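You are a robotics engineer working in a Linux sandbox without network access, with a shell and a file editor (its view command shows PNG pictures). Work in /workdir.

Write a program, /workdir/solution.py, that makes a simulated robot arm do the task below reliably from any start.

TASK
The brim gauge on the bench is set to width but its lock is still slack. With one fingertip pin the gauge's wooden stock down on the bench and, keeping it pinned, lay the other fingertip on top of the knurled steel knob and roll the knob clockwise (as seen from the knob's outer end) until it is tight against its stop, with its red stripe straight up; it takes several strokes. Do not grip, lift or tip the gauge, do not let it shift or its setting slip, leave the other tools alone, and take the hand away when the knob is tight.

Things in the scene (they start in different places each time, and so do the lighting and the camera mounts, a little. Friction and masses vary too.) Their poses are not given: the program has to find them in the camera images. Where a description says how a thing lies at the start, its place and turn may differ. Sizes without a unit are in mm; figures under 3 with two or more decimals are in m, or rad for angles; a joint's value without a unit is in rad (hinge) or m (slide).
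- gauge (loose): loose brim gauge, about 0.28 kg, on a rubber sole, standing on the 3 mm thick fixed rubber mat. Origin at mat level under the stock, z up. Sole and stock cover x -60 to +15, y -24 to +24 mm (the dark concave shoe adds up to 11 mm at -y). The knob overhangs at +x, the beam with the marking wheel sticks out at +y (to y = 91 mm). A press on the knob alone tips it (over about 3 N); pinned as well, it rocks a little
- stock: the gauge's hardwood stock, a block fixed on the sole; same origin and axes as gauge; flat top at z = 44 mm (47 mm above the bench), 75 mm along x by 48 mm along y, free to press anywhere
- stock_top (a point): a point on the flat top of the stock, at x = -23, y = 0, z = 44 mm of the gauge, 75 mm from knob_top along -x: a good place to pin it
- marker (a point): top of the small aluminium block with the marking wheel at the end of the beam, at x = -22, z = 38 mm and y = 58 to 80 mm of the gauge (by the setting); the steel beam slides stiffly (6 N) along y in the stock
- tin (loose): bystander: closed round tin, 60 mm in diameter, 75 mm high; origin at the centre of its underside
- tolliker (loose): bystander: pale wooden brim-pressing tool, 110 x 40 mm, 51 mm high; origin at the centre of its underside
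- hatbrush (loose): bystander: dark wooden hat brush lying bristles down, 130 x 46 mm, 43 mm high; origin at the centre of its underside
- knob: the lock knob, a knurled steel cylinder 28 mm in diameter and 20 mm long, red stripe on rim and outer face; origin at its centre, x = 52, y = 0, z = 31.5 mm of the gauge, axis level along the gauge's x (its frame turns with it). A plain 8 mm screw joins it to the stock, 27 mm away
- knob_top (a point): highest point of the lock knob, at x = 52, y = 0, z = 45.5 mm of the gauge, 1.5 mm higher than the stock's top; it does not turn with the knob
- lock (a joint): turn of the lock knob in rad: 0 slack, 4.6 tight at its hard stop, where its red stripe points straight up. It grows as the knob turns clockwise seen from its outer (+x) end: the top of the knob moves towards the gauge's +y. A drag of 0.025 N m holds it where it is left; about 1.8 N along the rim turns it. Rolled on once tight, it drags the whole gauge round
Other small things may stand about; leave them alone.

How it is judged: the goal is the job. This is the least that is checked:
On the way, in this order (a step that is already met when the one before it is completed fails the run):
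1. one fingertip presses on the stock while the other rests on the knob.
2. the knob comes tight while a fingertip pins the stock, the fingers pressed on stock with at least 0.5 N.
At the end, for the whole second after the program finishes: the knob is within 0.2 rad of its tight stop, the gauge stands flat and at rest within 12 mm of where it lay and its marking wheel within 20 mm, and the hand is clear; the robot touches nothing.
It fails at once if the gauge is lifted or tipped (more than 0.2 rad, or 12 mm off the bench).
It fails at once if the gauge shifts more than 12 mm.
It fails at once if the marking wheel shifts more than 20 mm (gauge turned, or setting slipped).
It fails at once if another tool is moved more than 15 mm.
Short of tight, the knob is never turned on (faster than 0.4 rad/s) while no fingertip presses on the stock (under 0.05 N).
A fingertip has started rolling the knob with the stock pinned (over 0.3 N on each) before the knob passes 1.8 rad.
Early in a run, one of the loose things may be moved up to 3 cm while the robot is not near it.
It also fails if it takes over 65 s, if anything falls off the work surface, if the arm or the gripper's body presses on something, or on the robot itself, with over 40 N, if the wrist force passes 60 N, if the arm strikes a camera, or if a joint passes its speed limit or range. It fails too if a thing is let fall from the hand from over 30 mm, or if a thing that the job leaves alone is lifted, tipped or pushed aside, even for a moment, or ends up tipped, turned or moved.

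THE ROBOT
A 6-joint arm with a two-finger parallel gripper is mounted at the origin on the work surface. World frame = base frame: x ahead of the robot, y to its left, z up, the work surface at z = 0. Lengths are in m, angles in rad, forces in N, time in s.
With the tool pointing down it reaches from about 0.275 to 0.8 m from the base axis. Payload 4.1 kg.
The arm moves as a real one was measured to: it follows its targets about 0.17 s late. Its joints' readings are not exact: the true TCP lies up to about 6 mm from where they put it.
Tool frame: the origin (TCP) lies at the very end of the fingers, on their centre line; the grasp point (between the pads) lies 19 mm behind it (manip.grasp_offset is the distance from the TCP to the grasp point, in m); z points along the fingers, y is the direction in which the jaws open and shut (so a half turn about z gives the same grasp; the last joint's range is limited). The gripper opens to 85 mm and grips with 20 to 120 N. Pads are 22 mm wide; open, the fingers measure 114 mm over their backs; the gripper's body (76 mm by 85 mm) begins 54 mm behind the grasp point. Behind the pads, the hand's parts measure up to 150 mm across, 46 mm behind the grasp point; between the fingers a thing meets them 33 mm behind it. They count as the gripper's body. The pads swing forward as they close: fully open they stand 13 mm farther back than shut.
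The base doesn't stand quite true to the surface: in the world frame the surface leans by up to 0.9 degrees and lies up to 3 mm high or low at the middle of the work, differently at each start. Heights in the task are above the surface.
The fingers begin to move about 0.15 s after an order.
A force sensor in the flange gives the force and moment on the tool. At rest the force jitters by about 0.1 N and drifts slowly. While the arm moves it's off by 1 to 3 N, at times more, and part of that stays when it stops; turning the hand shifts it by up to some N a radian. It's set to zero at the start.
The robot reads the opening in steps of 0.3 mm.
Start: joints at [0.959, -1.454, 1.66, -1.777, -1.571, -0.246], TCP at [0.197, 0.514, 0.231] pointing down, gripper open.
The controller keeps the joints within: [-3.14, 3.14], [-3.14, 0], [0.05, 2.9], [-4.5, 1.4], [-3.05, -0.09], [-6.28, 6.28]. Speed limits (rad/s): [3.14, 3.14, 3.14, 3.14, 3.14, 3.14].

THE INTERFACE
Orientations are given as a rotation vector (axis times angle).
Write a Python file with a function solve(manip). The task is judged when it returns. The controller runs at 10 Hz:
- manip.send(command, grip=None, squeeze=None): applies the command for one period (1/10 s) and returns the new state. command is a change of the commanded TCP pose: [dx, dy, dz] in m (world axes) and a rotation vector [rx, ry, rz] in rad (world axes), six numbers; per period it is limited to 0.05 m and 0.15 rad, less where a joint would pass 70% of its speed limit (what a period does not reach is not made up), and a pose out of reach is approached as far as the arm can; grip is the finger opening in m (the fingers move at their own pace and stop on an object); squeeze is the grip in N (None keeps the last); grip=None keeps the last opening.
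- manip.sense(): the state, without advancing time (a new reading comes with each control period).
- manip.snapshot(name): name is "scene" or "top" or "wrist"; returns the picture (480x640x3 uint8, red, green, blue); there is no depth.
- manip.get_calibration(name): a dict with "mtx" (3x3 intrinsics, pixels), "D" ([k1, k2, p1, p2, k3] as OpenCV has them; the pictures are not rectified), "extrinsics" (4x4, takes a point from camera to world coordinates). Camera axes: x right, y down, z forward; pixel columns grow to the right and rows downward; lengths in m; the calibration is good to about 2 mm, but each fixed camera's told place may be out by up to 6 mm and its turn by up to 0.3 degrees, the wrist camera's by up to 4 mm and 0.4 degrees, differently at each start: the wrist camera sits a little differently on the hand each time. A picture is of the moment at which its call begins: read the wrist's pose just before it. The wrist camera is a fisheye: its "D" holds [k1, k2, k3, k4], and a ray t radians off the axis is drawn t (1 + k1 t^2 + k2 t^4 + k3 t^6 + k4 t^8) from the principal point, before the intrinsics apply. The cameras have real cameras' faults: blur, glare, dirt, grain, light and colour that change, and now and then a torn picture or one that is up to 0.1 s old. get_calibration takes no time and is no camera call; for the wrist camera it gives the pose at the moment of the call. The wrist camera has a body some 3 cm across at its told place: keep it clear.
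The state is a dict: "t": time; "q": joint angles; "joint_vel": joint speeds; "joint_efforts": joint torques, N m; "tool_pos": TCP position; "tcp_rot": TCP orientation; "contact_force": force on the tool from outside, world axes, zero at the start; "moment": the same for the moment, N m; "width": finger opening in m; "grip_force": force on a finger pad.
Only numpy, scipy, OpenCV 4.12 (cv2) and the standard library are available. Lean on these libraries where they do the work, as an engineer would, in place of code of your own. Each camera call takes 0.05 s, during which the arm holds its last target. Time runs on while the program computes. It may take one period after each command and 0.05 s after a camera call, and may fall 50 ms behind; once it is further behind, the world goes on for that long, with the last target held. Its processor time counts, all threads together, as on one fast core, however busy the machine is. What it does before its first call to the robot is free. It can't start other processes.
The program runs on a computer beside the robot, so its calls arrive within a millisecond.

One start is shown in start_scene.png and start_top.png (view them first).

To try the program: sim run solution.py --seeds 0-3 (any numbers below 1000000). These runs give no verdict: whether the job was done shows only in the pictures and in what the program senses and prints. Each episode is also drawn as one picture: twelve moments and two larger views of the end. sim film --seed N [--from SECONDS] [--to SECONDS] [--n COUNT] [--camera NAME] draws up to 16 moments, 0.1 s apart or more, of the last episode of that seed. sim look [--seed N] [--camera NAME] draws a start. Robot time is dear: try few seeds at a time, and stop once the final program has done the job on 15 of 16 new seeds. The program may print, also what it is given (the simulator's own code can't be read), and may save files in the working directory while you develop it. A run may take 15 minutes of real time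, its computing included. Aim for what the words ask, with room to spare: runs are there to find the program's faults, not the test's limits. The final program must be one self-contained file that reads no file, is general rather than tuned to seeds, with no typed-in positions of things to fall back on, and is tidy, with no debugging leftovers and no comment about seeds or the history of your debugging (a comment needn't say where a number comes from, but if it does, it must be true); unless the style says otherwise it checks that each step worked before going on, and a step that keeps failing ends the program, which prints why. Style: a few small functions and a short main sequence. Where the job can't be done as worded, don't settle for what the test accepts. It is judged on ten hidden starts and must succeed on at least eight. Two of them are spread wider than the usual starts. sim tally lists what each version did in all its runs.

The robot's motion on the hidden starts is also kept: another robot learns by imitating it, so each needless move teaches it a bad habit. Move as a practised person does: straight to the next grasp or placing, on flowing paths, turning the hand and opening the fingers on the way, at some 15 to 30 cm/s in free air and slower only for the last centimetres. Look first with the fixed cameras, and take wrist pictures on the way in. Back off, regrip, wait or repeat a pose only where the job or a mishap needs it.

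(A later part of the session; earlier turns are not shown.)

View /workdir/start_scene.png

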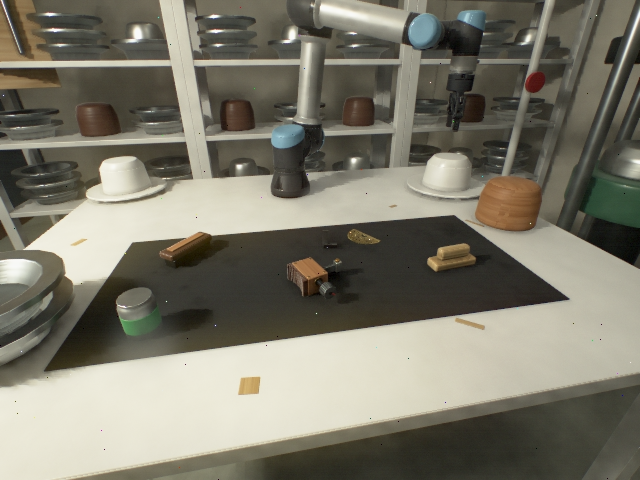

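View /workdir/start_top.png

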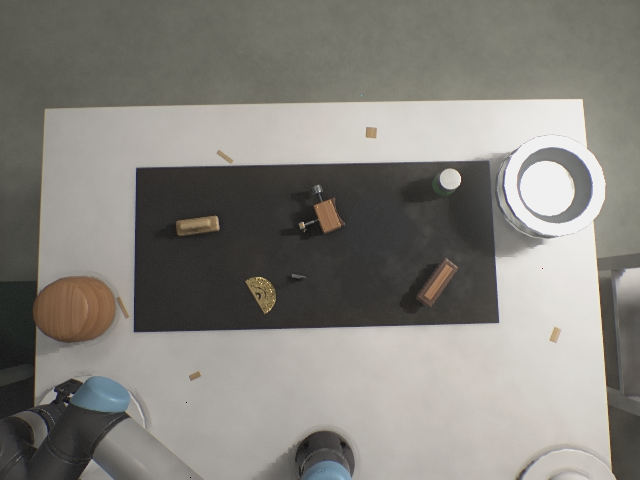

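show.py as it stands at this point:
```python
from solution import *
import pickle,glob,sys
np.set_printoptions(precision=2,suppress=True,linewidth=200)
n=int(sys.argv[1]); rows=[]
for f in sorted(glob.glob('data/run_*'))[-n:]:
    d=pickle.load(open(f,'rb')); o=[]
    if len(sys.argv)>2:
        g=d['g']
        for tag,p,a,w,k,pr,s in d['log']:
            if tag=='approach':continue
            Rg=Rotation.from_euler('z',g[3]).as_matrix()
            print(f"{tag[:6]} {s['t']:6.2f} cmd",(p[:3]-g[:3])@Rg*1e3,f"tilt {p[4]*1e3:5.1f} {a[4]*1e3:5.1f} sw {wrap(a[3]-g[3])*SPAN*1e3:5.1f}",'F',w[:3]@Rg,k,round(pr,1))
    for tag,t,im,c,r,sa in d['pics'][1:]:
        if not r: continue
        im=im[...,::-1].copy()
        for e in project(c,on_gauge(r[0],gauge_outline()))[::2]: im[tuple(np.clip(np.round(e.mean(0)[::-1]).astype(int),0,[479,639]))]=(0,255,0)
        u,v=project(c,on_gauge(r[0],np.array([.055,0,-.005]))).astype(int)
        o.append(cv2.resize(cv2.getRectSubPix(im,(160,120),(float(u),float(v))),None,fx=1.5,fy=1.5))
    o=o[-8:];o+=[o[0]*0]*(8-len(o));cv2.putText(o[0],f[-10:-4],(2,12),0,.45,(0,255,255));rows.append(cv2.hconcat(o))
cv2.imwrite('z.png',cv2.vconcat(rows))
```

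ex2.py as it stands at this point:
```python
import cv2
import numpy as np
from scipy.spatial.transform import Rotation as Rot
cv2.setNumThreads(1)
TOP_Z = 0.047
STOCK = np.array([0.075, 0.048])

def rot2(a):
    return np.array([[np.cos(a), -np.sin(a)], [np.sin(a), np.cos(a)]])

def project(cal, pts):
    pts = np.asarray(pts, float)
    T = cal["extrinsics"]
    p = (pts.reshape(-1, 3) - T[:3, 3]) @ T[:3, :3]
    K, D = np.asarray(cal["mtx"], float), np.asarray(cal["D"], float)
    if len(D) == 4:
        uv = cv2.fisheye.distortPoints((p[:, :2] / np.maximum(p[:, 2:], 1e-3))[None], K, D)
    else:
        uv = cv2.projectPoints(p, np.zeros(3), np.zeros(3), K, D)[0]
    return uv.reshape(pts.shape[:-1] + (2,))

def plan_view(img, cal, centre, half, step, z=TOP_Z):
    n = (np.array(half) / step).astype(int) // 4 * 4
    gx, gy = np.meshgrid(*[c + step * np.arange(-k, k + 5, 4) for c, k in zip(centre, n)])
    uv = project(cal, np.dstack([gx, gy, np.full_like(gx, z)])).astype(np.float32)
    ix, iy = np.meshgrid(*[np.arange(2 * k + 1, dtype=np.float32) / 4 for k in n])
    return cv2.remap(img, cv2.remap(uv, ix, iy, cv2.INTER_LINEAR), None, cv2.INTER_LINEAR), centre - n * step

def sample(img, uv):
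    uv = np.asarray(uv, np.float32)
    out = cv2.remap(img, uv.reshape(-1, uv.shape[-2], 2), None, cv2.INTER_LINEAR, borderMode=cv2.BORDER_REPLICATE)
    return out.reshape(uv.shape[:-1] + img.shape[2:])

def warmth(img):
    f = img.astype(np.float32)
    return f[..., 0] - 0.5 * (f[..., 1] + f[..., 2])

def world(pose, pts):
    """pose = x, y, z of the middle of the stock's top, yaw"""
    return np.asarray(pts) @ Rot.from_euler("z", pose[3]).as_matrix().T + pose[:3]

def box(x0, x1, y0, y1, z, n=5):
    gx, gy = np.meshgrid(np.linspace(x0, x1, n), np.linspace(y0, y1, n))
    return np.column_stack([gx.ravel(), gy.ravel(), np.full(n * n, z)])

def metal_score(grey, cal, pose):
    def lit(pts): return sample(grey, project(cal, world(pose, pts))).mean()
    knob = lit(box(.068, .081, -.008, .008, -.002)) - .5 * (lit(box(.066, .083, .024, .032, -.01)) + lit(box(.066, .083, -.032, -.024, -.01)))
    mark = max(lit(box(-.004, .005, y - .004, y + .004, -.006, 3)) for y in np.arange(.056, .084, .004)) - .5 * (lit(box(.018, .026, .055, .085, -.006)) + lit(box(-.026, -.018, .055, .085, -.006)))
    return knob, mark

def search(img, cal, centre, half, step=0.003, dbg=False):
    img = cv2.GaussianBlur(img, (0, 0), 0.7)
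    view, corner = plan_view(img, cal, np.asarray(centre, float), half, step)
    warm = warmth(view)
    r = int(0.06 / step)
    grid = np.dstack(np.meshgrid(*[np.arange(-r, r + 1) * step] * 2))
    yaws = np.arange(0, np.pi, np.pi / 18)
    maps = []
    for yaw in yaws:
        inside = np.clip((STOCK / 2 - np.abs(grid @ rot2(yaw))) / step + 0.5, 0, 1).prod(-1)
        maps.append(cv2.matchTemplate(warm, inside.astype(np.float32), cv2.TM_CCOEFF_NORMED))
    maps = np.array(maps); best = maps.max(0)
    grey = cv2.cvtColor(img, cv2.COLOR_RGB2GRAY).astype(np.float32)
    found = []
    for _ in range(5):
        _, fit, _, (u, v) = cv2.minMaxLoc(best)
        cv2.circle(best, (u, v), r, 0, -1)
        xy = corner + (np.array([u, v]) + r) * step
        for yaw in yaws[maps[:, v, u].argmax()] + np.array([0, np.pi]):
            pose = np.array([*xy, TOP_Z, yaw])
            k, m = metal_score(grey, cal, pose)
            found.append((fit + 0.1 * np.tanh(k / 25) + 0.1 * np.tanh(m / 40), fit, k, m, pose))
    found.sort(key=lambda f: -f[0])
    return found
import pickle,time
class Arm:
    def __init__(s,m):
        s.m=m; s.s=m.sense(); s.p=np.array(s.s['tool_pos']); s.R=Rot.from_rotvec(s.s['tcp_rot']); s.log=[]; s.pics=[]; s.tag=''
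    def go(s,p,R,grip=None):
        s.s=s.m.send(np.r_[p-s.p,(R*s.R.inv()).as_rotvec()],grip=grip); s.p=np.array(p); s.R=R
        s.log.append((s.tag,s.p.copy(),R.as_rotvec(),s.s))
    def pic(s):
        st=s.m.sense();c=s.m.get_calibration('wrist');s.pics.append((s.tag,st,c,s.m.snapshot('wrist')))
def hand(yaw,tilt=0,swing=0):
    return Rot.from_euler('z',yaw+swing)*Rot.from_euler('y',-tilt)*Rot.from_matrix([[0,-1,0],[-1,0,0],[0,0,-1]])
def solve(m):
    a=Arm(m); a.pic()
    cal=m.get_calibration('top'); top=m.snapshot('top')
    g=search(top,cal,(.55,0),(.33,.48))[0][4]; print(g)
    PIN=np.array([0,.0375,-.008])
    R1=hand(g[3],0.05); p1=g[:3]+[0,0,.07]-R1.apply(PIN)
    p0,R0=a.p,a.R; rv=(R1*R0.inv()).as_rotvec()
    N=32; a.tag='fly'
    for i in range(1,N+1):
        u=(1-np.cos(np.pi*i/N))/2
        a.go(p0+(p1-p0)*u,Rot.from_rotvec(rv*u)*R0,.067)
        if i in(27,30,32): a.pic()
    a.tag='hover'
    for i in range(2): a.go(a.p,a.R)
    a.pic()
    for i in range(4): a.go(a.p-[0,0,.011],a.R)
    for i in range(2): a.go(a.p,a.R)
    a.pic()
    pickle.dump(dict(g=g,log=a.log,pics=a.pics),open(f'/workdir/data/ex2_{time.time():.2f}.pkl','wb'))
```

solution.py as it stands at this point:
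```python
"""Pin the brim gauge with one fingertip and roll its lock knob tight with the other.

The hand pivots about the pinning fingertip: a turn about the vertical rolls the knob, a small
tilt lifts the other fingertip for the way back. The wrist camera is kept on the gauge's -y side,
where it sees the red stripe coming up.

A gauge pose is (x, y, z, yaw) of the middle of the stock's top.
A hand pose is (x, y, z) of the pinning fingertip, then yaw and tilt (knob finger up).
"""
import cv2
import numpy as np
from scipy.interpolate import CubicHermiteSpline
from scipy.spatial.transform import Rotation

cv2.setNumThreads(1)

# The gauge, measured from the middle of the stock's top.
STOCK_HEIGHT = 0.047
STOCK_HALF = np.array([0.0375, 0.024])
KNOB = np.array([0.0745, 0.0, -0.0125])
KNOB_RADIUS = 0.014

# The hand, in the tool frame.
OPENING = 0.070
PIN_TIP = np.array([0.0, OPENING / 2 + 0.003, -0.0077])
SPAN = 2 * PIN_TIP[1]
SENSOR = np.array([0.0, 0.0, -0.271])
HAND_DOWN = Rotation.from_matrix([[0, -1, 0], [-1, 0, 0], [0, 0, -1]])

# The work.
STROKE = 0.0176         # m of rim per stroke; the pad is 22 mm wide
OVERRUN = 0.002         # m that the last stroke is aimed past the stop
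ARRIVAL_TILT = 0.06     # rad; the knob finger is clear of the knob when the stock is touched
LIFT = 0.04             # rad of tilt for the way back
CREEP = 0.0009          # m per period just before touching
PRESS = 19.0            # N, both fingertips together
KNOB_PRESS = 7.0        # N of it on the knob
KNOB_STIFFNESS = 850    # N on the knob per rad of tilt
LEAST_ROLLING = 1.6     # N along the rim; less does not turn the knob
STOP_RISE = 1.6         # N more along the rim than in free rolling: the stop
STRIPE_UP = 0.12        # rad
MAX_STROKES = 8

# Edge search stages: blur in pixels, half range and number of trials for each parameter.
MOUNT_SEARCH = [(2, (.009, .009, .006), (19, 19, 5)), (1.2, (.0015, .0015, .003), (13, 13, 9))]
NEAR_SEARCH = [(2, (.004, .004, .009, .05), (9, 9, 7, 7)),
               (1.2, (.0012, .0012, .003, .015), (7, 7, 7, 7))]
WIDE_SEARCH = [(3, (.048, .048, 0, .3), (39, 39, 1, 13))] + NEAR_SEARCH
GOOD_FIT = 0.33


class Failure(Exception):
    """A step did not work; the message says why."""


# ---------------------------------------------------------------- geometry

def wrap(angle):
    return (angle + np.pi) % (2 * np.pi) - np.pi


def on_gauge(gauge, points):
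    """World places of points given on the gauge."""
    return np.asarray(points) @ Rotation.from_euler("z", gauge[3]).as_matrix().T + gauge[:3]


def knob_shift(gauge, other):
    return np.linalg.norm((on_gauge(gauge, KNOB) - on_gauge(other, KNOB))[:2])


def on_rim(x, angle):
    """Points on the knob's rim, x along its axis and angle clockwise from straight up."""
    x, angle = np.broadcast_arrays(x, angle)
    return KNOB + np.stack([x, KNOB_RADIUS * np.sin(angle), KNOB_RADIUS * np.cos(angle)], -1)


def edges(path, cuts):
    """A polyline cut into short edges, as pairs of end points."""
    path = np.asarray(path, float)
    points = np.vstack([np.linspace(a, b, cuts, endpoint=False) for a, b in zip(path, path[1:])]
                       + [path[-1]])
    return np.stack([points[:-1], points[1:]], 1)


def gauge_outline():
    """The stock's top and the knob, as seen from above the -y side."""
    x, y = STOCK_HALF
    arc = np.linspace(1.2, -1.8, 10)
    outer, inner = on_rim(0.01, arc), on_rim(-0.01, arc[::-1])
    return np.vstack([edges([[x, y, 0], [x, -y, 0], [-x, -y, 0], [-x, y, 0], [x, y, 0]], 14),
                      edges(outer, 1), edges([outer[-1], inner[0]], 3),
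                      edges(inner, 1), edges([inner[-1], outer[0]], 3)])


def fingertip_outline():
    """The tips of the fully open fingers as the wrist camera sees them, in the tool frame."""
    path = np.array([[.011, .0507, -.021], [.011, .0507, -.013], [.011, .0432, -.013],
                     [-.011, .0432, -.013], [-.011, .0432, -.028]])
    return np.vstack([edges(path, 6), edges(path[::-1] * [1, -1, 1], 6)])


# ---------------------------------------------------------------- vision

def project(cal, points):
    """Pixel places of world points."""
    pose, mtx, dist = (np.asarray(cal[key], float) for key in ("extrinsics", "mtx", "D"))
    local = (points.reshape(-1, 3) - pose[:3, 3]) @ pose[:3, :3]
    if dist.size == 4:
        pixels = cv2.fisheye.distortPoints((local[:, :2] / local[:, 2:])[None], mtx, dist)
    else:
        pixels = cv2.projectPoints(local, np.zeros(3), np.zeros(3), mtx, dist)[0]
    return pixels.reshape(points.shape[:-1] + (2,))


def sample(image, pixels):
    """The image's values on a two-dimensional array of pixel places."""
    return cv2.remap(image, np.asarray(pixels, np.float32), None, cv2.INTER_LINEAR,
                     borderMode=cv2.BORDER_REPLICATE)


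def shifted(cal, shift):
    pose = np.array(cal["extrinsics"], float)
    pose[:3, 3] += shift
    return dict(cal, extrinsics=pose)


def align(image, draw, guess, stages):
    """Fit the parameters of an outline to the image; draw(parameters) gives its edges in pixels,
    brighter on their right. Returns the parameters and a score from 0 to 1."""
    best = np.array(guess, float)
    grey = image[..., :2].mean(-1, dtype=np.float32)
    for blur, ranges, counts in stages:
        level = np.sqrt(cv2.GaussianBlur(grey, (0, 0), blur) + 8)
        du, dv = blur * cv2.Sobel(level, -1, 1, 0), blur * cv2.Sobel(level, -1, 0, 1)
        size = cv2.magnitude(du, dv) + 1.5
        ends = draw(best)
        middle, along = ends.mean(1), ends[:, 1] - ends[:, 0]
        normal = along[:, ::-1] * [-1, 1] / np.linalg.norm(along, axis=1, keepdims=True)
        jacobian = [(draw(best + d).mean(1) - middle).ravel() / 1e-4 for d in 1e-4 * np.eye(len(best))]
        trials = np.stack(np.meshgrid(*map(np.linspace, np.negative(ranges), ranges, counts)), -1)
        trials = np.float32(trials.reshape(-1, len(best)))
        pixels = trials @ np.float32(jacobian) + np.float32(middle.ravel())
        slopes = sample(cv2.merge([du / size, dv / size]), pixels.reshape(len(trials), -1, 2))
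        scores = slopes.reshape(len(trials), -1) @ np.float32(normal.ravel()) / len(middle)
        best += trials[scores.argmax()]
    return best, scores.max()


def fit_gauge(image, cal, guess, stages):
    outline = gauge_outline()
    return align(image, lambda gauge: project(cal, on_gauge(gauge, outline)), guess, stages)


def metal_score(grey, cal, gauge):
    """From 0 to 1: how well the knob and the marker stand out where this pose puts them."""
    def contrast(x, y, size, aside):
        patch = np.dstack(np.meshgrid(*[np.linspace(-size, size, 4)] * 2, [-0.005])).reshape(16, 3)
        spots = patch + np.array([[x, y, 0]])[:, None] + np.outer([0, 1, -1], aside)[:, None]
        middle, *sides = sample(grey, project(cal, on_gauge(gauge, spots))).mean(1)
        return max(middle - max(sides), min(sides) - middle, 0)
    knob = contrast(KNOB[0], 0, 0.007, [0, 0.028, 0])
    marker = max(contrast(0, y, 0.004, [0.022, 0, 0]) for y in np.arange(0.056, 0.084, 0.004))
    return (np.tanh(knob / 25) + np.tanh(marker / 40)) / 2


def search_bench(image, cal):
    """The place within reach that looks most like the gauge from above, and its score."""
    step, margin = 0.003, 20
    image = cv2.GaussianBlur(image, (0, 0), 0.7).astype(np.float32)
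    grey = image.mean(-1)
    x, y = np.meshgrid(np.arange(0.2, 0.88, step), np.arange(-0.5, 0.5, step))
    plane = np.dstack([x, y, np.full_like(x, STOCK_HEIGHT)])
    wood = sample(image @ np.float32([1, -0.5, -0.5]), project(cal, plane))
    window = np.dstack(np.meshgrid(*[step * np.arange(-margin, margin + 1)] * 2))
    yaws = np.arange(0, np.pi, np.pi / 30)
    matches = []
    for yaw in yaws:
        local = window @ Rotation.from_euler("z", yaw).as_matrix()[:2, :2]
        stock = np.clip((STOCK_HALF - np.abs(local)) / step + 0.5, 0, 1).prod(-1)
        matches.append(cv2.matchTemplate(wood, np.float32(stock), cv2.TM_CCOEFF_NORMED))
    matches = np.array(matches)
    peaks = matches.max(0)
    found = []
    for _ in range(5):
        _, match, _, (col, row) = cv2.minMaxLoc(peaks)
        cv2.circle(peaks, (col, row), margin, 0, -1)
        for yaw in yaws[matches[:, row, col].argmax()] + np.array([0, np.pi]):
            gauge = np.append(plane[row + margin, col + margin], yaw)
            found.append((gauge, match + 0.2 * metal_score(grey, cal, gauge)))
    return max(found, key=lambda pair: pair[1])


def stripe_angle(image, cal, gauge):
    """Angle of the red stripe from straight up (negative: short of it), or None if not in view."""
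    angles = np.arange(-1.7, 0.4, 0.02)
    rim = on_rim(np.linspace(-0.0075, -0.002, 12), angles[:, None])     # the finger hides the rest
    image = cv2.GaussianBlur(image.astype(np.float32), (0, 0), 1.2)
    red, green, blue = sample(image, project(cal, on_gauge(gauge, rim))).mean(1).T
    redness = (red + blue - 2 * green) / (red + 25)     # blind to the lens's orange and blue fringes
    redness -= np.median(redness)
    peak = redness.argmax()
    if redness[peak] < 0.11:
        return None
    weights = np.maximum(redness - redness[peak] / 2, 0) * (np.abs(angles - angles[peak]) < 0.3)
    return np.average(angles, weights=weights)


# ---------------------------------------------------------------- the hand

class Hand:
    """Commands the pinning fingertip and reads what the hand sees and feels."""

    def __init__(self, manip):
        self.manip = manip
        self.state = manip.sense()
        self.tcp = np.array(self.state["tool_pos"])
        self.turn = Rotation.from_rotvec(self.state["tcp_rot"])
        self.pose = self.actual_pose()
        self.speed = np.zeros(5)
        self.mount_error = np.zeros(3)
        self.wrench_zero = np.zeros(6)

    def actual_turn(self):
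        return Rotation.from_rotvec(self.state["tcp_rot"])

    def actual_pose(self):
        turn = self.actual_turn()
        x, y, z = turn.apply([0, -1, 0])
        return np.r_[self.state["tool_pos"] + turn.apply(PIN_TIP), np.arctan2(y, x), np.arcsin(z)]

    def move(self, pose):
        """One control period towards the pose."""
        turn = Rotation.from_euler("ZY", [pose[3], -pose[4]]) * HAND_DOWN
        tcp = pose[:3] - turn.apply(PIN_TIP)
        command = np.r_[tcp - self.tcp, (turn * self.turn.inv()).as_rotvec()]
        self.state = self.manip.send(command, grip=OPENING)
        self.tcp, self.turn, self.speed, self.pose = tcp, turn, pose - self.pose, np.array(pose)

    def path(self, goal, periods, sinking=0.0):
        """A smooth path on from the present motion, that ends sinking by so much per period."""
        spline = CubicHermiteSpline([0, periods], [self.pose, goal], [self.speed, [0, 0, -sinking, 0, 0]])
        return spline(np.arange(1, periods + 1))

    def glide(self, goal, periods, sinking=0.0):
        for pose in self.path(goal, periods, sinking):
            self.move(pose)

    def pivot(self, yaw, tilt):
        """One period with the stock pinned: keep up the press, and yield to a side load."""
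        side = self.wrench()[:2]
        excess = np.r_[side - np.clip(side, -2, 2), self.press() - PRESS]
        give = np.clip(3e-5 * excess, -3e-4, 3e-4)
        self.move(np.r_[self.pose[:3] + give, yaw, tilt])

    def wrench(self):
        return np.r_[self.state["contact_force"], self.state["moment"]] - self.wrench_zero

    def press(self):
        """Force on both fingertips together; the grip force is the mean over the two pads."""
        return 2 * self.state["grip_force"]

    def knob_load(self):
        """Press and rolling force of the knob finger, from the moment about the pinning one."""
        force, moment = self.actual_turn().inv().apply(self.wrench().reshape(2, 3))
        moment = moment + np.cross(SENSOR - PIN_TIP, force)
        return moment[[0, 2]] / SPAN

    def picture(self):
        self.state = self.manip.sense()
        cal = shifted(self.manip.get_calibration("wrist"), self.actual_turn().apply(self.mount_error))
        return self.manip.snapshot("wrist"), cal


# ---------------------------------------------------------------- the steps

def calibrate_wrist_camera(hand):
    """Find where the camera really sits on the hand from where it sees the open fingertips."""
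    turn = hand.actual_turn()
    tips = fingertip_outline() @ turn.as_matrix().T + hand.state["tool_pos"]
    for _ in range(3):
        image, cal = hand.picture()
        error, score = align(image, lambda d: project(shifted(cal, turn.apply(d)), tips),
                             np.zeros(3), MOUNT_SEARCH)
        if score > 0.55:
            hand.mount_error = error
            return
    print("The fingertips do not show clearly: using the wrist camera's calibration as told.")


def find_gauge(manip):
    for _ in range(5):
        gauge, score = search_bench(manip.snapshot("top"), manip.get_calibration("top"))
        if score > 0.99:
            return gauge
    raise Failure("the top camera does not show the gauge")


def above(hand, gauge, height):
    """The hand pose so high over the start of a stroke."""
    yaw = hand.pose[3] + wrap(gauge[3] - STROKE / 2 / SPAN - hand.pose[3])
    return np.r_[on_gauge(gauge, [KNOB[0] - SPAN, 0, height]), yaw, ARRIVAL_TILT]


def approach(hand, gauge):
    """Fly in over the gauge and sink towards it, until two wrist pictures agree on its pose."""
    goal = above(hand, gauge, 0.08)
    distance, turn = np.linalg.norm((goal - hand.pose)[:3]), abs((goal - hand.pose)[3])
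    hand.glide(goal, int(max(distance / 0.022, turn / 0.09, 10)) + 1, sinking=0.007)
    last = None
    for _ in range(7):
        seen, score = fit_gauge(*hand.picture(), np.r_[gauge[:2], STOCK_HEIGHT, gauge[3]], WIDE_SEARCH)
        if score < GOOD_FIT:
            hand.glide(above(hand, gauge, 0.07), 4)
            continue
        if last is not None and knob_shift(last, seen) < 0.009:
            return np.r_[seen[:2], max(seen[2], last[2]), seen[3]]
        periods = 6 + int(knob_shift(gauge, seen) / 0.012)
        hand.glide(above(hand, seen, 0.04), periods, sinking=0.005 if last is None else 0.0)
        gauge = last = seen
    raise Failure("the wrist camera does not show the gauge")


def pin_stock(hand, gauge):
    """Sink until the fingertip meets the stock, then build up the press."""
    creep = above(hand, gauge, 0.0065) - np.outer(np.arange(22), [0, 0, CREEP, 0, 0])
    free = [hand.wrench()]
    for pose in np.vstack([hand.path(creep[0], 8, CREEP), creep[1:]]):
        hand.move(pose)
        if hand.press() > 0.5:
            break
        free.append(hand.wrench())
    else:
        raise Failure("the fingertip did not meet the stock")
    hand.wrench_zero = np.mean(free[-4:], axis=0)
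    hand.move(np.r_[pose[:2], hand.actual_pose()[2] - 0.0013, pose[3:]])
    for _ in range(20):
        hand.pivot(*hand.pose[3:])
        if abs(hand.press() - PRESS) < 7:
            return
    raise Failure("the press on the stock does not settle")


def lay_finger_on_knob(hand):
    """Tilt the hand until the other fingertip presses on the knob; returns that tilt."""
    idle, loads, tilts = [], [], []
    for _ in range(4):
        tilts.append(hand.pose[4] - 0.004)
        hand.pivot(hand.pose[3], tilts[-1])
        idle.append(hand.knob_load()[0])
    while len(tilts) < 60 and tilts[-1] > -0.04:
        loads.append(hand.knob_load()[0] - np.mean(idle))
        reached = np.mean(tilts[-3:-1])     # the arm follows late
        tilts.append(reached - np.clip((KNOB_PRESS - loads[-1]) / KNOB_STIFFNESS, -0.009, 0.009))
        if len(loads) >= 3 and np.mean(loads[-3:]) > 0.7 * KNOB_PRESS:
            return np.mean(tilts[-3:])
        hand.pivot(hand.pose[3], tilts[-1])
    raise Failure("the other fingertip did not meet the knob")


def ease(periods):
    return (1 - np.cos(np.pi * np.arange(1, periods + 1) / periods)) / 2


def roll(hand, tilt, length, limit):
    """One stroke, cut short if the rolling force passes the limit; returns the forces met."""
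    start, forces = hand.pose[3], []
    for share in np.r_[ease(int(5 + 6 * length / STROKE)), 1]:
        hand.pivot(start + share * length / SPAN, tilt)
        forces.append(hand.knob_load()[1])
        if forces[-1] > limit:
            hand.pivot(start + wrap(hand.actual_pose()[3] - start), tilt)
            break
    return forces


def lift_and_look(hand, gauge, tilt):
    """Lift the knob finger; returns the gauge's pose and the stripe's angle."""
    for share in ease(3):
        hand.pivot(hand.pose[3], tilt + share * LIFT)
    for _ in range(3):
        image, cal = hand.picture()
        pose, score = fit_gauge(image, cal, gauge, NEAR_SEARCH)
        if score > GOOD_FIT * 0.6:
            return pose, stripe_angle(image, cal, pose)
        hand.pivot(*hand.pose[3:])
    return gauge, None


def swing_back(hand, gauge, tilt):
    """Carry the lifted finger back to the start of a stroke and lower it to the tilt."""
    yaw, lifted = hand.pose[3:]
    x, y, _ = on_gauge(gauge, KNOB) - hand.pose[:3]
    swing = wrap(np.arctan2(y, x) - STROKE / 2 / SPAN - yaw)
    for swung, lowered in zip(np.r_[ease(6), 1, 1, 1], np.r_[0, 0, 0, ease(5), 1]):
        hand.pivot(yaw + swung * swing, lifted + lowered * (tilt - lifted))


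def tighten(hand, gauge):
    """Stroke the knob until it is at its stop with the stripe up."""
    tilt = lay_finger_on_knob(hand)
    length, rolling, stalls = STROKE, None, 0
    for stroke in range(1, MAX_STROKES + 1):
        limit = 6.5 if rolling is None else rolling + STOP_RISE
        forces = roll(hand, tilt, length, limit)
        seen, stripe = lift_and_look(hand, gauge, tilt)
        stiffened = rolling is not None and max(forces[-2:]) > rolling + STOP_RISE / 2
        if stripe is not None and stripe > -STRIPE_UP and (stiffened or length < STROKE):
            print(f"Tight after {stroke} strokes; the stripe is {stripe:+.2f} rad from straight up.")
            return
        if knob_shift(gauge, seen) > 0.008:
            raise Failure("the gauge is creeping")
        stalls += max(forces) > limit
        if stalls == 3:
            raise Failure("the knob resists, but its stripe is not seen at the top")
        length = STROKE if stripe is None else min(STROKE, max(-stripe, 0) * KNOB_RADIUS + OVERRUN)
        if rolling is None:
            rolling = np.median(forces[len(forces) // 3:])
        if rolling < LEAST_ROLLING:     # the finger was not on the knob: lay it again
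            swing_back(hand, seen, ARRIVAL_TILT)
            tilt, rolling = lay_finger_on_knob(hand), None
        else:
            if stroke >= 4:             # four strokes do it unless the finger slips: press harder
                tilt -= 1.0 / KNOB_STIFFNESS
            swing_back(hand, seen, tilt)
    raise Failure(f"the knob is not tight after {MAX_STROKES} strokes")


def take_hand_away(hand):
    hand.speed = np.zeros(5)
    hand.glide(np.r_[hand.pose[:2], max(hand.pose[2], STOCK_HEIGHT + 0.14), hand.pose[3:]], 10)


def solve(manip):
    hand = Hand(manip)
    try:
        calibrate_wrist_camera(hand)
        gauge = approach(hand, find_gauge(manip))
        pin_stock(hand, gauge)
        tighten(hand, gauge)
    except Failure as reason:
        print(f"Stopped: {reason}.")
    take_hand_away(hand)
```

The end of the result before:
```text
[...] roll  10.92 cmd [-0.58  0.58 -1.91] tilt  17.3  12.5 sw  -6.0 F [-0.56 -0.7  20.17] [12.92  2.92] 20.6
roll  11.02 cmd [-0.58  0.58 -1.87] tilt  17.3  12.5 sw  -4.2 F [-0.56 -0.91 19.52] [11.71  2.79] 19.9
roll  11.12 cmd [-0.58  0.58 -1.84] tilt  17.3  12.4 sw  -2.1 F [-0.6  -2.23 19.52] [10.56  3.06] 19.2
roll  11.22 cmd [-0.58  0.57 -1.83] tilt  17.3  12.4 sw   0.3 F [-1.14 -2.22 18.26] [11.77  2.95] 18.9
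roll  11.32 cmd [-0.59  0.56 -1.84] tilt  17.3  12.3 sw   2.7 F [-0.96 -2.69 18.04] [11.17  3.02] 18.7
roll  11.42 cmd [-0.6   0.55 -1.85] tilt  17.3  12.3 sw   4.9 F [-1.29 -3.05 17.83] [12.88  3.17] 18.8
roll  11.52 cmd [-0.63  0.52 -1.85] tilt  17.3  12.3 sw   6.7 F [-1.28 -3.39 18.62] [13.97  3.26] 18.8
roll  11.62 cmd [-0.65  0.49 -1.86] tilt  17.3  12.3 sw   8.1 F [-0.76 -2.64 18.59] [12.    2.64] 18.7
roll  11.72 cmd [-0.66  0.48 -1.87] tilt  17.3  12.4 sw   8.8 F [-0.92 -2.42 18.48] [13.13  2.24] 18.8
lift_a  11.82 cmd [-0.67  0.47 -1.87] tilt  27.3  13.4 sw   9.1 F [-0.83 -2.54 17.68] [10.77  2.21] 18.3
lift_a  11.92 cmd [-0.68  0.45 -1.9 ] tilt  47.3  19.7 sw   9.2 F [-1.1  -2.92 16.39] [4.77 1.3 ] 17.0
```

```bash
cd /workdir; python3 - <<'E'
s=open('solution.py').read()
def rep(a,b):
    global s
    assert s.count(a)==1,a
    s=s.replace(a,b)
rep('''    def pivot(self, yaw, tilt):
        """One period with the stock pinned: keep up the press, and yield to a side load."""
        side = self.wrench()[:2]
        excess = np.r_[side - np.clip(side, -2, 2), self.press() - PRESS]
        give = np.clip(3e-5 * excess, -3e-4, 3e-4)
''','''    def pivot(self, yaw, tilt, side_load=2.0):
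        """One period with the stock pinned: keep up the press, yield to more than the side load."""
        side = self.wrench()[:2]
        excess = np.r_[side - np.clip(side, -side_load, side_load), self.press() - PRESS]
        give = np.clip(3.5e-5 * excess, -3e-4, 3e-4)
''')
rep('''        hand.pivot(*hand.pose[3:])
        if abs(''','''        hand.pivot(*hand.pose[3:], side_load=0)
        if abs(''')
assert s.count("hand.pivot(hand.pose[3], tilts[-1])")==2
s=s.replace("hand.pivot(hand.pose[3], tilts[-1])","hand.pivot(hand.pose[3], tilts[-1], side_load=0)")
rep("PRESS = 19.0 ","PRESS = 20.0 ")
rep("KNOB_PRESS = 7.0 ","KNOB_PRESS = 6.5 ")
rep("SENSOR = np.array([0.0, 0.0, -0.271])","SENSOR = np.array([0.0, 0.0, -0.271])     # the point about which the moment is given")
rep("STRIPE_UP = 0.12        # rad","STRIPE_UP = 0.12        # rad short of straight up that the stripe may be read when tight")
open('solution.py','w').write(s)
w=open('wrap.txt').read()
w=w.replace("def solve(m):","_fg=find_gauge\ndef find_gauge(m):\n    H['top']=_fg(m); return H['top']\ndef solve(m):").replace("'mount',h.mount_error*1e3)","'mount',h.mount_error*1e3,'top',H['top']*1e3,'wrist-top',(g-H['top'])*1e3)")
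w=w.replace("    cur=[]\n    for l","    print(' lifted FB %.1f'%np.mean([l[4][0] for l in LOG if l[0]=='swing_back' and l[1][4]-l[2][4]>-.012 and l[2][4]>.04]))\n    cur=[]\n    for l")
open('wrap.txt','w').write(w)
E
cat solution.py wrap.txt > dev.py; sim run dev.py --seeds 8-11; python3 show.py 4
```

View /workdir/z.png

```text
seed 8: ran (16.8 s, 0.1 s of it while the program computed)
  peaks (forces smoothed over 0.04 s; joint_speed as a share of its limit): {'wrist_N': 25.96, 'joint_speed': 0.24}
  printed:
    Tight after 3 strokes; the stripe is -0.04 rad from straight up.
    log 1799214656.20 T 15.2 mount [3.5 1.5 0.8] top [ 488.   -23.    47.  1466.1] wrist-top [  2.5   0.4   3.  -51.7]
     approach 3.00 [ -0.4  -0.1   0.  -10. ] sc 0.79 stripe None
     approach 3.65 [0. 0. 0. 0.] sc 0.74 stripe None
     lift_and 9.30 [  1.    0.2  -1.  -16.7] sc 0.54 stripe None
     lift_and 11.75 [ 1.   0.2 -1.   0. ] sc 0.54 stripe -1.079
     lift_and 14.10 [ 1.1 -0.2  0.  10. ] sc 0.52 stripe -0.036
     solve 15.45 [-1.  -0.2  0.   0. ] sc 0.79 stripe -0.01
     touch-seen -0.0 peak 23.8
     lifted FB 1.7
     roll FB 10.9 press 19.5..20.4 [0.3 2.8 3.  3.4 2.9 3.2 2.8 2.7 3.2 2.8 2.8 2.7]
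     roll FB 9.0 press 19.3..21.7 [-1.2 -1.   0.4  2.7  3.9  2.9  2.9  2.8  2.9  2.9  2.9  2.6]
     roll FB 9.2 press 18.0..21.3 [-1.2  0.7  2.7  3.1  3.3  3.   2.7  2.8  2.9  6.1  5.7]
seed 9: ran (19.06 s, 0.11 s of it while the program computed)
  peaks (forces smoothed over 0.04 s; joint_speed as a share of its limit): {'wrist_N': 20.63, 'joint_speed': 0.23}
  printed:
    Tight after 4 strokes; the stripe is +0.07 rad from straight up.
    log 1799214658.74 T 17.4 mount [ 2.5 -1.8  0.8] top [641. -35.  47.   0.] wrist-top [-2.5 -5.9  2.   5. ]
     approach 3.51 [  1.   -0.5  -4.  -16.7] sc 0.56 stripe None
     approach 4.16 [0. 0. 0. 0.] sc 0.70 stripe None
     lift_and 9.71 [ 0.4  0.4  0.  -5. ] sc 0.57 stripe None
     lift_and 12.16 [0.4 0.4 0.  0. ] sc 0.58 stripe -1.206
     lift_and 14.61 [0.4 0.4 0.  6.7] sc 0.57 stripe -0.044
     lift_and 16.36 [ 0.4  0.8 -1.   1.7] sc 0.53 stripe 0.068
     solve 17.71 [ 0.4 -0.6  0.  16.7] sc 0.74 stripe -0.041
     touch-seen 0.0 peak 20.6
     lifted FB -0.5
     roll FB 9.6 press 19.7..20.4 [0.  2.5 3.8 3.5 3.  2.7 3.1 2.7 3.3 3.  2.9 2.7]
     roll FB 9.8 press 19.8..20.3 [-1.9 -0.   2.6  3.5  3.1  2.9  3.1  3.   3.2  3.2  2.8  3. ]
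     roll FB 9.5 press 19.7..20.1 [-1.4  0.9  3.   3.5  3.   3.1  3.1  3.1  2.8  2.9  3.1  2.9]
     roll FB 7.6 press 19.7..20.0 [-1.6 -0.   2.6  5.1  5. ]
seed 10: ran (18.85 s, 0.1 s of it while the program computed)
  peaks (forces smoothed over 0.04 s; joint_speed as a share of its limit): {'wrist_N': 21.22, 'joint_speed': 0.22}
  printed:
    Tight after 4 strokes; the stripe is +0.03 rad from straight up.
    log 1799214658.01 T 17.2 mount [ 5.   2.5 -1.5] top [ 572.   -56.    47.  1466.1] wrist-top [ 4.7 -1.5  2.  -5. ]
     approach 3.30 [-0.4  0.2  2.   0. ] sc 0.77 stripe None
     approach 3.95 [0. 0. 0. 0.] sc 0.75 stripe None
     lift_and 9.20 [ 1.   0.5  1.  10. ] sc 0.63 stripe None
     lift_and 11.65 [ 1.   0.5  1.  10. ] sc 0.65 stripe -1.518
     lift_and 14.10 [1.  0.5 1.  0. ] sc 0.62 stripe -0.21
     lift_and 16.15 [0.4 0.  2.  5. ] sc 0.58 stripe 0.028
     solve 17.50 [-0.4  0.2  2.   5. ] sc 0.80 stripe 0.001
     touch-seen 2.0 peak 21.2
     lifted FB 0.7
     roll FB 11.5 press 19.9..20.5 [-0.1  2.6  3.7  3.8  3.   2.6  2.6  2.7  2.4  2.4  2.1  2. ]
     roll FB 11.2 press 19.8..21.2 [-1.5  0.5  3.2  3.7  3.1  2.4  2.5  2.7  2.4  2.6  2.3  2.2]
     roll FB 10.8 press 19.8..21.2 [-1.3  0.8  3.2  3.8  3.3  2.3  2.7  2.5  2.7  2.6  2.2  2.3]
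     roll FB 9.1 press 19.3..21.1 [-1.   0.1  2.4  3.2  3.7  3.6  4.3  4.4]
seed 11: ran (18.83 s, 0.08 s of it while the program computed)
  peaks (forces smoothed over 0.04 s; joint_speed as a share of its limit): {'wrist_N': 23.11, 'joint_speed': 0.24}
  printed:
    numpy/_core/fromnumeric.py:3860: RuntimeWarning: Mean of empty slice.
      return _methods._mean(a, axis=axis, dtype=dtype,
    numpy/_core/_methods.py:144: RuntimeWarning: invalid value encountered in scalar divide
      ret = ret.dtype.type(ret / rcount)
    Tight after 4 strokes; the stripe is -0.09 rad from straight up.
    log 1799214655.65 T 17.2 mount [ 5.7 -1.3 -0.8] top [ 521.   -35.    47.  2827.4] wrist-top [  8.4  -5.7  -1.  -71.7]
     approach 3.08 [-0.6  1.  -1.   5. ] sc 0.70 stripe None
     approach 3.73 [0. 0. 0. 0.] sc 0.65 stripe None
     lift_and 8.98 [ 0.2 -0.4  0.   1.7] sc 0.58 stripe None
     lift_and 11.43 [ 0.2 -0.4  0.   5. ] sc 0.60 stripe None
     lift_and 13.88 [ 0.5 -0.2  0.  16.7] sc 0.58 stripe -1.015
     lift_and 16.13 [ 0.2 -0.4  0.   6.7] sc 0.56 stripe -0.09
     solve 17.48 [-0.6  0.4 -1.  18.3] sc 0.69 stripe -0.133
     touch-seen 1.7 peak 23.2
     lifted FB nan
     roll FB 10.2 press 19.0..21.6 [0.5 2.9 3.1 3.1 2.9 3.1 3.2 2.6 2.6 3.1 2.5 2.3]
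     roll FB 10.2 press 19.3..21.9 [-2.1  0.7  2.4  2.9  2.8  3.1  2.8  2.9  3.1  2.9  2.5  2.3]
     roll FB 10.0 press 19.3..22.3 [-1.6  0.9  2.2  2.7  2.9  2.9  2.9  2.9  2.8  2.7  2.3  2.1]
     roll FB 10.8 press 19.2..23.2 [-1.7  1.2  2.2  2.4  2.8  2.5  2.9  3.2  4.9  5.9]
seed 8 drawn, picture: /workdir/pics/film_25_8.png
seed 9 drawn, picture: /workdir/pics/film_25_9.png
seed 10 drawn, picture: /workdir/pics/film_25_10.png
seed 11 drawn, picture: /workdir/pics/film_25_11.png
4 run
```

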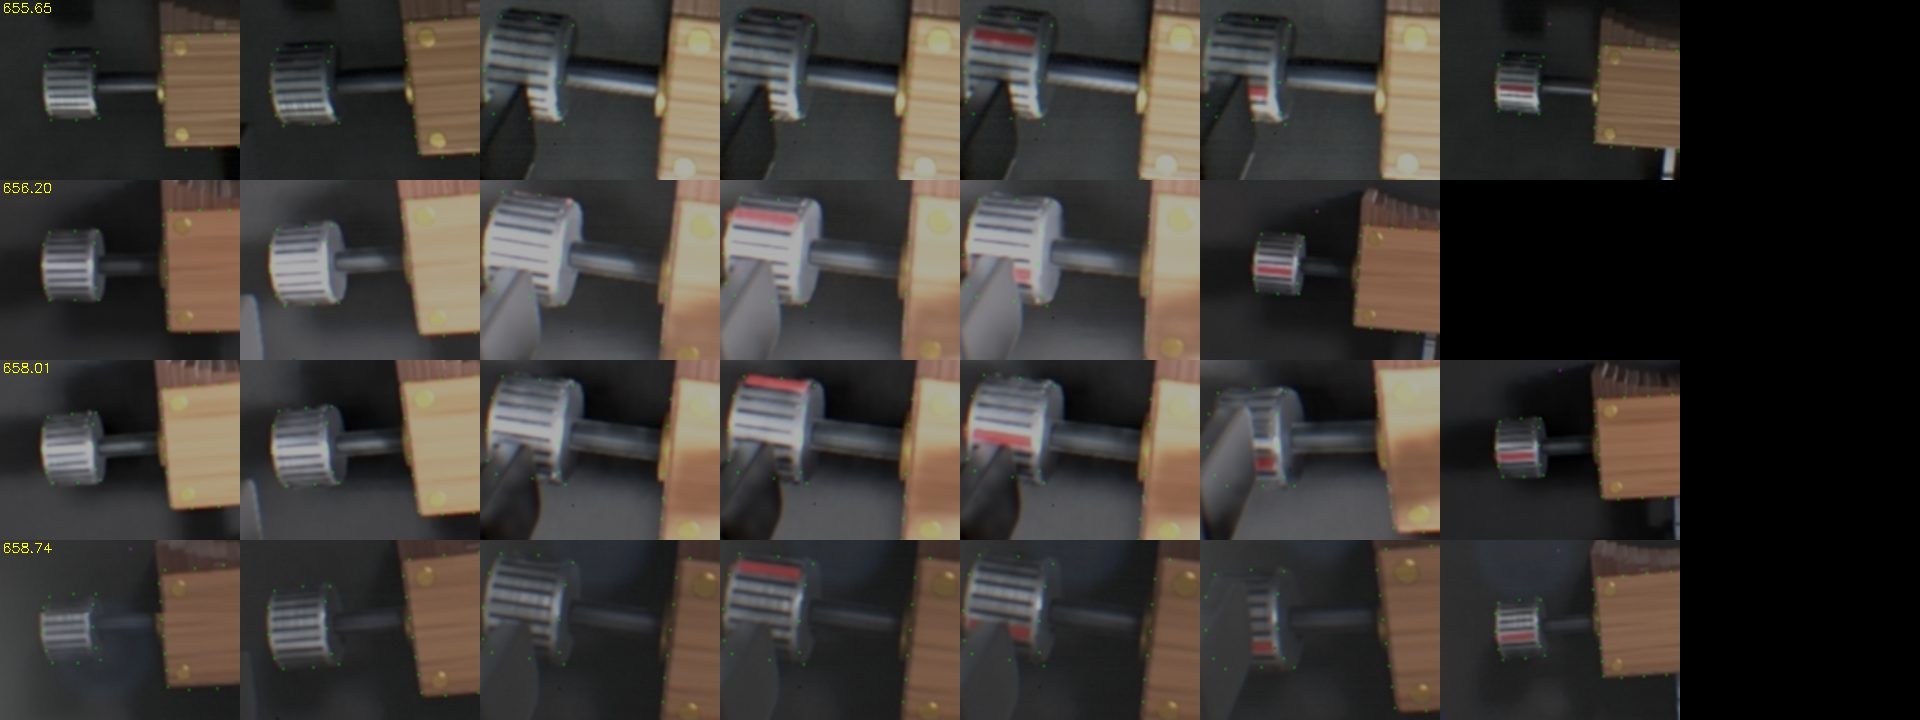

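```bash
cd /workdir; python3 show.py 4 v 2>/dev/null | awk '{a[NR]=$0} END{for(i=1;i<=NR;i++) if(a[i]~/^lay/ && a[i+1]~/^roll/){for(j=i-6;j<=i+7;j++)print a[j]; print ""}}'; sim film --seed 11 --camera wrist --from 15.6 --to 17.4 --n 4
```

View /workdir/pics/film_25_11.png

```text
lay_fi   6.88 cmd [ 0.19  0.13 -0.48] tilt  11.8  12.5 sw  -8.8 F [ 0.26 -0.29 19.04] [-0.15 -0.06] 19.2
lay_fi   6.98 cmd [ 0.2   0.12 -0.51] tilt   8.4   8.8 sw  -8.8 F [ 0.13 -0.54 19.39] [1.03 0.21] 19.8
lay_fi   7.08 cmd [ 0.21  0.1  -0.52] tilt   6.2   5.4 sw  -8.8 F [ 0.81 -0.4  20.39] [0.27 0.2 ] 20.4
lay_fi   7.18 cmd [ 0.23  0.09 -0.5 ] tilt   1.7   2.3 sw  -8.8 F [ 1.48  0.22 21.45] [ 1.63 -0.15] 21.4
lay_fi   7.28 cmd [ 0.29  0.1  -0.45] tilt   0.5  -1.0 sw  -8.8 F [ 0.91 -0.12 22.31] [6.26 0.3 ] 22.3
lay_fi   7.38 cmd [ 0.32  0.09 -0.37] tilt   2.6  -3.1 sw  -8.8 F [ 0.19  0.24 21.91] [8.54 0.18] 21.9
lay_fi   7.48 cmd [ 0.32  0.1  -0.3 ] tilt   2.4  -3.0 sw  -8.8 F [-0.61 -0.02 20.25] [7.59 0.26] 20.3
roll   7.58 cmd [ 0.32  0.1  -0.3 ] tilt   2.2  -2.8 sw  -8.8 F [-1.21 -0.07 19.19] [6.93 0.52] 19.2
roll   7.68 cmd [ 0.32  0.1  -0.32] tilt   2.2  -2.8 sw  -8.5 F [-1.65 -0.42 19.04] [7.73 2.94] 19.0
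roll   7.78 cmd [ 0.32  0.1  -0.36] tilt   2.2  -2.8 sw  -7.8 F [-1.67 -0.03 19.9 ] [10.45  3.13] 19.9
roll   7.88 cmd [ 0.32  0.1  -0.36] tilt   2.2  -2.8 sw  -6.5 F [-0.35 -0.81 20.96] [9.67 3.09] 21.4
roll   7.98 cmd [ 0.32  0.1  -0.31] tilt   2.2  -2.8 sw  -4.7 F [-0.1  -1.16 21.52] [10.16  2.92] 21.6
roll   8.08 cmd [ 0.32  0.1  -0.26] tilt   2.2  -2.8 sw  -2.5 F [-0.68 -1.98 20.64] [10.81  3.06] 20.9
roll   8.18 cmd [ 0.32  0.1  -0.23] tilt   2.2  -2.8 sw  -0.1 F [-1.03 -2.24 19.87] [11.28  3.17] 20.3

lay_fi   7.20 cmd [-1.19  1.43 -1.76] tilt  15.3  20.3 sw  -8.8 F [ 0.47  0.93 20.47] [ 0.93 -0.05] 21.0
lay_fi   7.30 cmd [-1.17  1.46 -1.72] tilt  14.0  17.1 sw  -8.8 F [ 0.29  0.27 19.49] [0.57 0.09] 20.4
lay_fi   7.40 cmd [-1.16  1.47 -1.71] tilt  10.2  14.6 sw  -8.8 F [-0.3   0.2  19.33] [ 2.84 -0.15] 19.7
lay_fi   7.50 cmd [-1.17  1.47 -1.72] tilt  10.4  12.0 sw  -8.8 F [-0.05 -0.19 19.72] [2.71 0.02] 19.7
lay_fi   7.60 cmd [-1.18  1.47 -1.73] tilt   7.7  10.5 sw  -8.8 F [-0.2  -0.09 19.93] [4.43 0.04] 19.9
lay_fi   7.70 cmd [-1.18  1.47 -1.73] tilt   7.9   8.8 sw  -8.8 F [-0.17  0.19 20.42] [ 5.47 -0.  ] 20.4
lay_fi   7.80 cmd [-1.19  1.47 -1.72] tilt   7.8   8.0 sw  -8.8 F [-0.23  0.2  20.72] [6.23 0.04] 20.5
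roll   7.90 cmd [-1.19  1.47 -1.7 ] tilt   7.7   7.8 sw  -8.8 F [-0.19  0.09 20.08] [6.4  0.29] 20.3
roll   8.00 cmd [-1.19  1.47 -1.69] tilt   7.7   7.6 sw  -8.5 F [-0.14 -0.46 19.77] [7.03 2.84] 20.0
roll   8.10 cmd [-1.19  1.47 -1.69] tilt   7.7   7.6 sw  -7.8 F [-0.37  0.24 20.56] [9.8  3.02] 20.4
roll   8.20 cmd [-1.19  1.47 -1.68] tilt   7.7   7.6 sw  -6.5 F [-0.72 -1.37 19.66] [11.58  3.44] 19.8
roll   8.30 cmd [-1.19  1.47 -1.69] tilt   7.7   7.6 sw  -4.7 F [-0.1  -1.87 19.26] [10.08  2.88] 19.8
roll   8.40 cmd [-1.19  1.47 -1.69] tilt   7.7   7.4 sw  -2.5 F [-0.32 -2.42 18.75] [10.19  3.17] 19.5
roll   8.50 cmd [-1.19  1.46 -1.71] tilt   7.7   7.3 sw  -0.1 F [-0.37 -1.78 18.4 ] [10.36  2.76] 19.5

lay_fi   7.10 cmd [-1.18  1.5  -0.02] tilt  20.6  24.4 sw  -8.8 F [ 0.21  0.21 19.18] [ 1.48 -0.32] 19.6
lay_fi   7.20 cmd [-1.18  1.5  -0.04] tilt  18.3  21.6 sw  -8.8 F [ 0.13 -0.31 19.04] [ 1.33 -0.05] 19.5
lay_fi   7.30 cmd [-1.17  1.49 -0.05] tilt  15.2  19.0 sw  -8.8 F [-0.06 -0.14 19.62] [ 2.34 -0.16] 19.6
lay_fi   7.40 cmd [-1.17  1.49 -0.07] tilt  13.9  16.3 sw  -8.8 F [ 0.25  0.05 20.41] [ 1.92 -0.26] 20.1
lay_fi   7.50 cmd [-1.17  1.49 -0.06] tilt  10.7  14.2 sw  -8.8 F [-0.03  0.37 20.96] [ 4.32 -0.26] 20.5
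lay_fi   7.60 cmd [-1.17  1.5  -0.05] tilt  11.3  12.0 sw  -8.8 F [-0.36  0.75 20.97] [ 6.47 -0.43] 20.7
lay_fi   7.70 cmd [-1.18  1.53 -0.02] tilt  11.6  11.1 sw  -8.8 F [-0.5   0.65 20.63] [ 7.27 -0.42] 20.5
roll   7.80 cmd [-1.18  1.53 -0.01] tilt  11.4  11.0 sw  -8.8 F [-0.22  0.08 20.07] [ 6.55 -0.09] 20.1
roll   7.90 cmd [-1.18  1.53 -0.  ] tilt  11.4  11.0 sw  -8.5 F [-0.25 -0.43 19.32] [7.16 2.55] 20.0
roll   8.00 cmd [-1.18  1.53 -0.  ] tilt  11.4  10.9 sw  -7.8 F [-0.52 -0.41 19.94] [10.23  3.66] 20.5
roll   8.10 cmd [-1.18  1.53  0.01] tilt  11.4  11.0 sw  -6.5 F [ 0.23 -1.34 19.8 ] [9.51 3.78] 20.2
roll   8.20 cmd [-1.18  1.53  0.02] tilt  11.4  10.9 sw  -4.7 F [ 0.22 -2.01 20.28] [10.38  3.04] 20.3
roll   8.30 cmd [-1.18  1.53  0.03] tilt  11.4  10.8 sw  -2.5 F [ 0.16 -2.46 20.63] [11.61  2.62] 20.3
roll   8.40 cmd [-1.18  1.51  0.04] tilt  11.4  10.6 sw  -0.1 F [ 0.45 -2.03 19.67] [10.71  2.55] 20.1

lay_fi   7.61 cmd [-2.88  0.34 -2.26] tilt  13.4  21.2 sw  -8.8 F [ 0.09  0.21 20.09] [ 0.29 -0.05] 19.9
lay_fi   7.71 cmd [-2.88  0.35 -2.26] tilt  10.0  18.8 sw  -8.8 F [ 0.23  0.4  20.03] [ 0.13 -0.14] 19.9
lay_fi   7.81 cmd [-2.87  0.37 -2.26] tilt   7.2  16.1 sw  -8.8 F [-0.03  0.07 19.96] [0.92 0.  ] 19.9
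lay_fi   7.91 cmd [-2.87  0.37 -2.27] tilt   5.8  13.4 sw  -8.8 F [-0.09  0.18 19.82] [ 0.98 -0.14] 20.1
lay_fi   8.01 cmd [-2.87  0.37 -2.26] tilt   2.7  11.2 sw  -8.8 F [-0.17  0.06 20.04] [ 2.08 -0.21] 20.0
lay_fi   8.11 cmd [-2.88  0.38 -2.26] tilt   1.9   8.9 sw  -8.8 F [-0.62 -0.14 19.94] [ 4.26 -0.11] 20.0
lay_fi   8.21 cmd [-2.9   0.37 -2.26] tilt   2.3   7.5 sw  -8.8 F [-0.88 -0.16 20.16] [ 5.88 -0.15] 20.0
roll   8.31 cmd [-2.9   0.37 -2.26] tilt   2.1   7.1 sw  -8.8 F [-0.68 -0.02 20.13] [6.75 0.01] 19.8
roll   8.41 cmd [-2.9   0.37 -2.27] tilt   2.1   7.0 sw  -8.5 F [-0.59 -0.26 19.46] [7.28 2.49] 20.1
roll   8.51 cmd [-2.9   0.37 -2.26] tilt   2.1   7.0 sw  -7.8 F [-0.62 -0.32 20.05] [8.75 3.85] 20.4
roll   8.61 cmd [-2.9   0.37 -2.25] tilt   2.1   7.1 sw  -6.5 F [-0.59 -0.53 20.02] [10.62  3.47] 20.2
roll   8.71 cmd [-2.9   0.37 -2.25] tilt   2.1   7.3 sw  -4.7 F [-0.1  -1.14 20.39] [10.26  3.03] 20.2
roll   8.81 cmd [-2.9   0.37 -2.24] tilt   2.1   7.4 sw  -2.5 F [ 0.45 -1.86 19.94] [9.26 2.72] 20.0
roll   8.91 cmd [-2.9   0.37 -2.24] tilt   2.1   7.4 sw  -0.2 F [ 1.28 -2.28 19.62] [6.91 3.11] 19.8

picture: /workdir/pics/part_0_11.png
```

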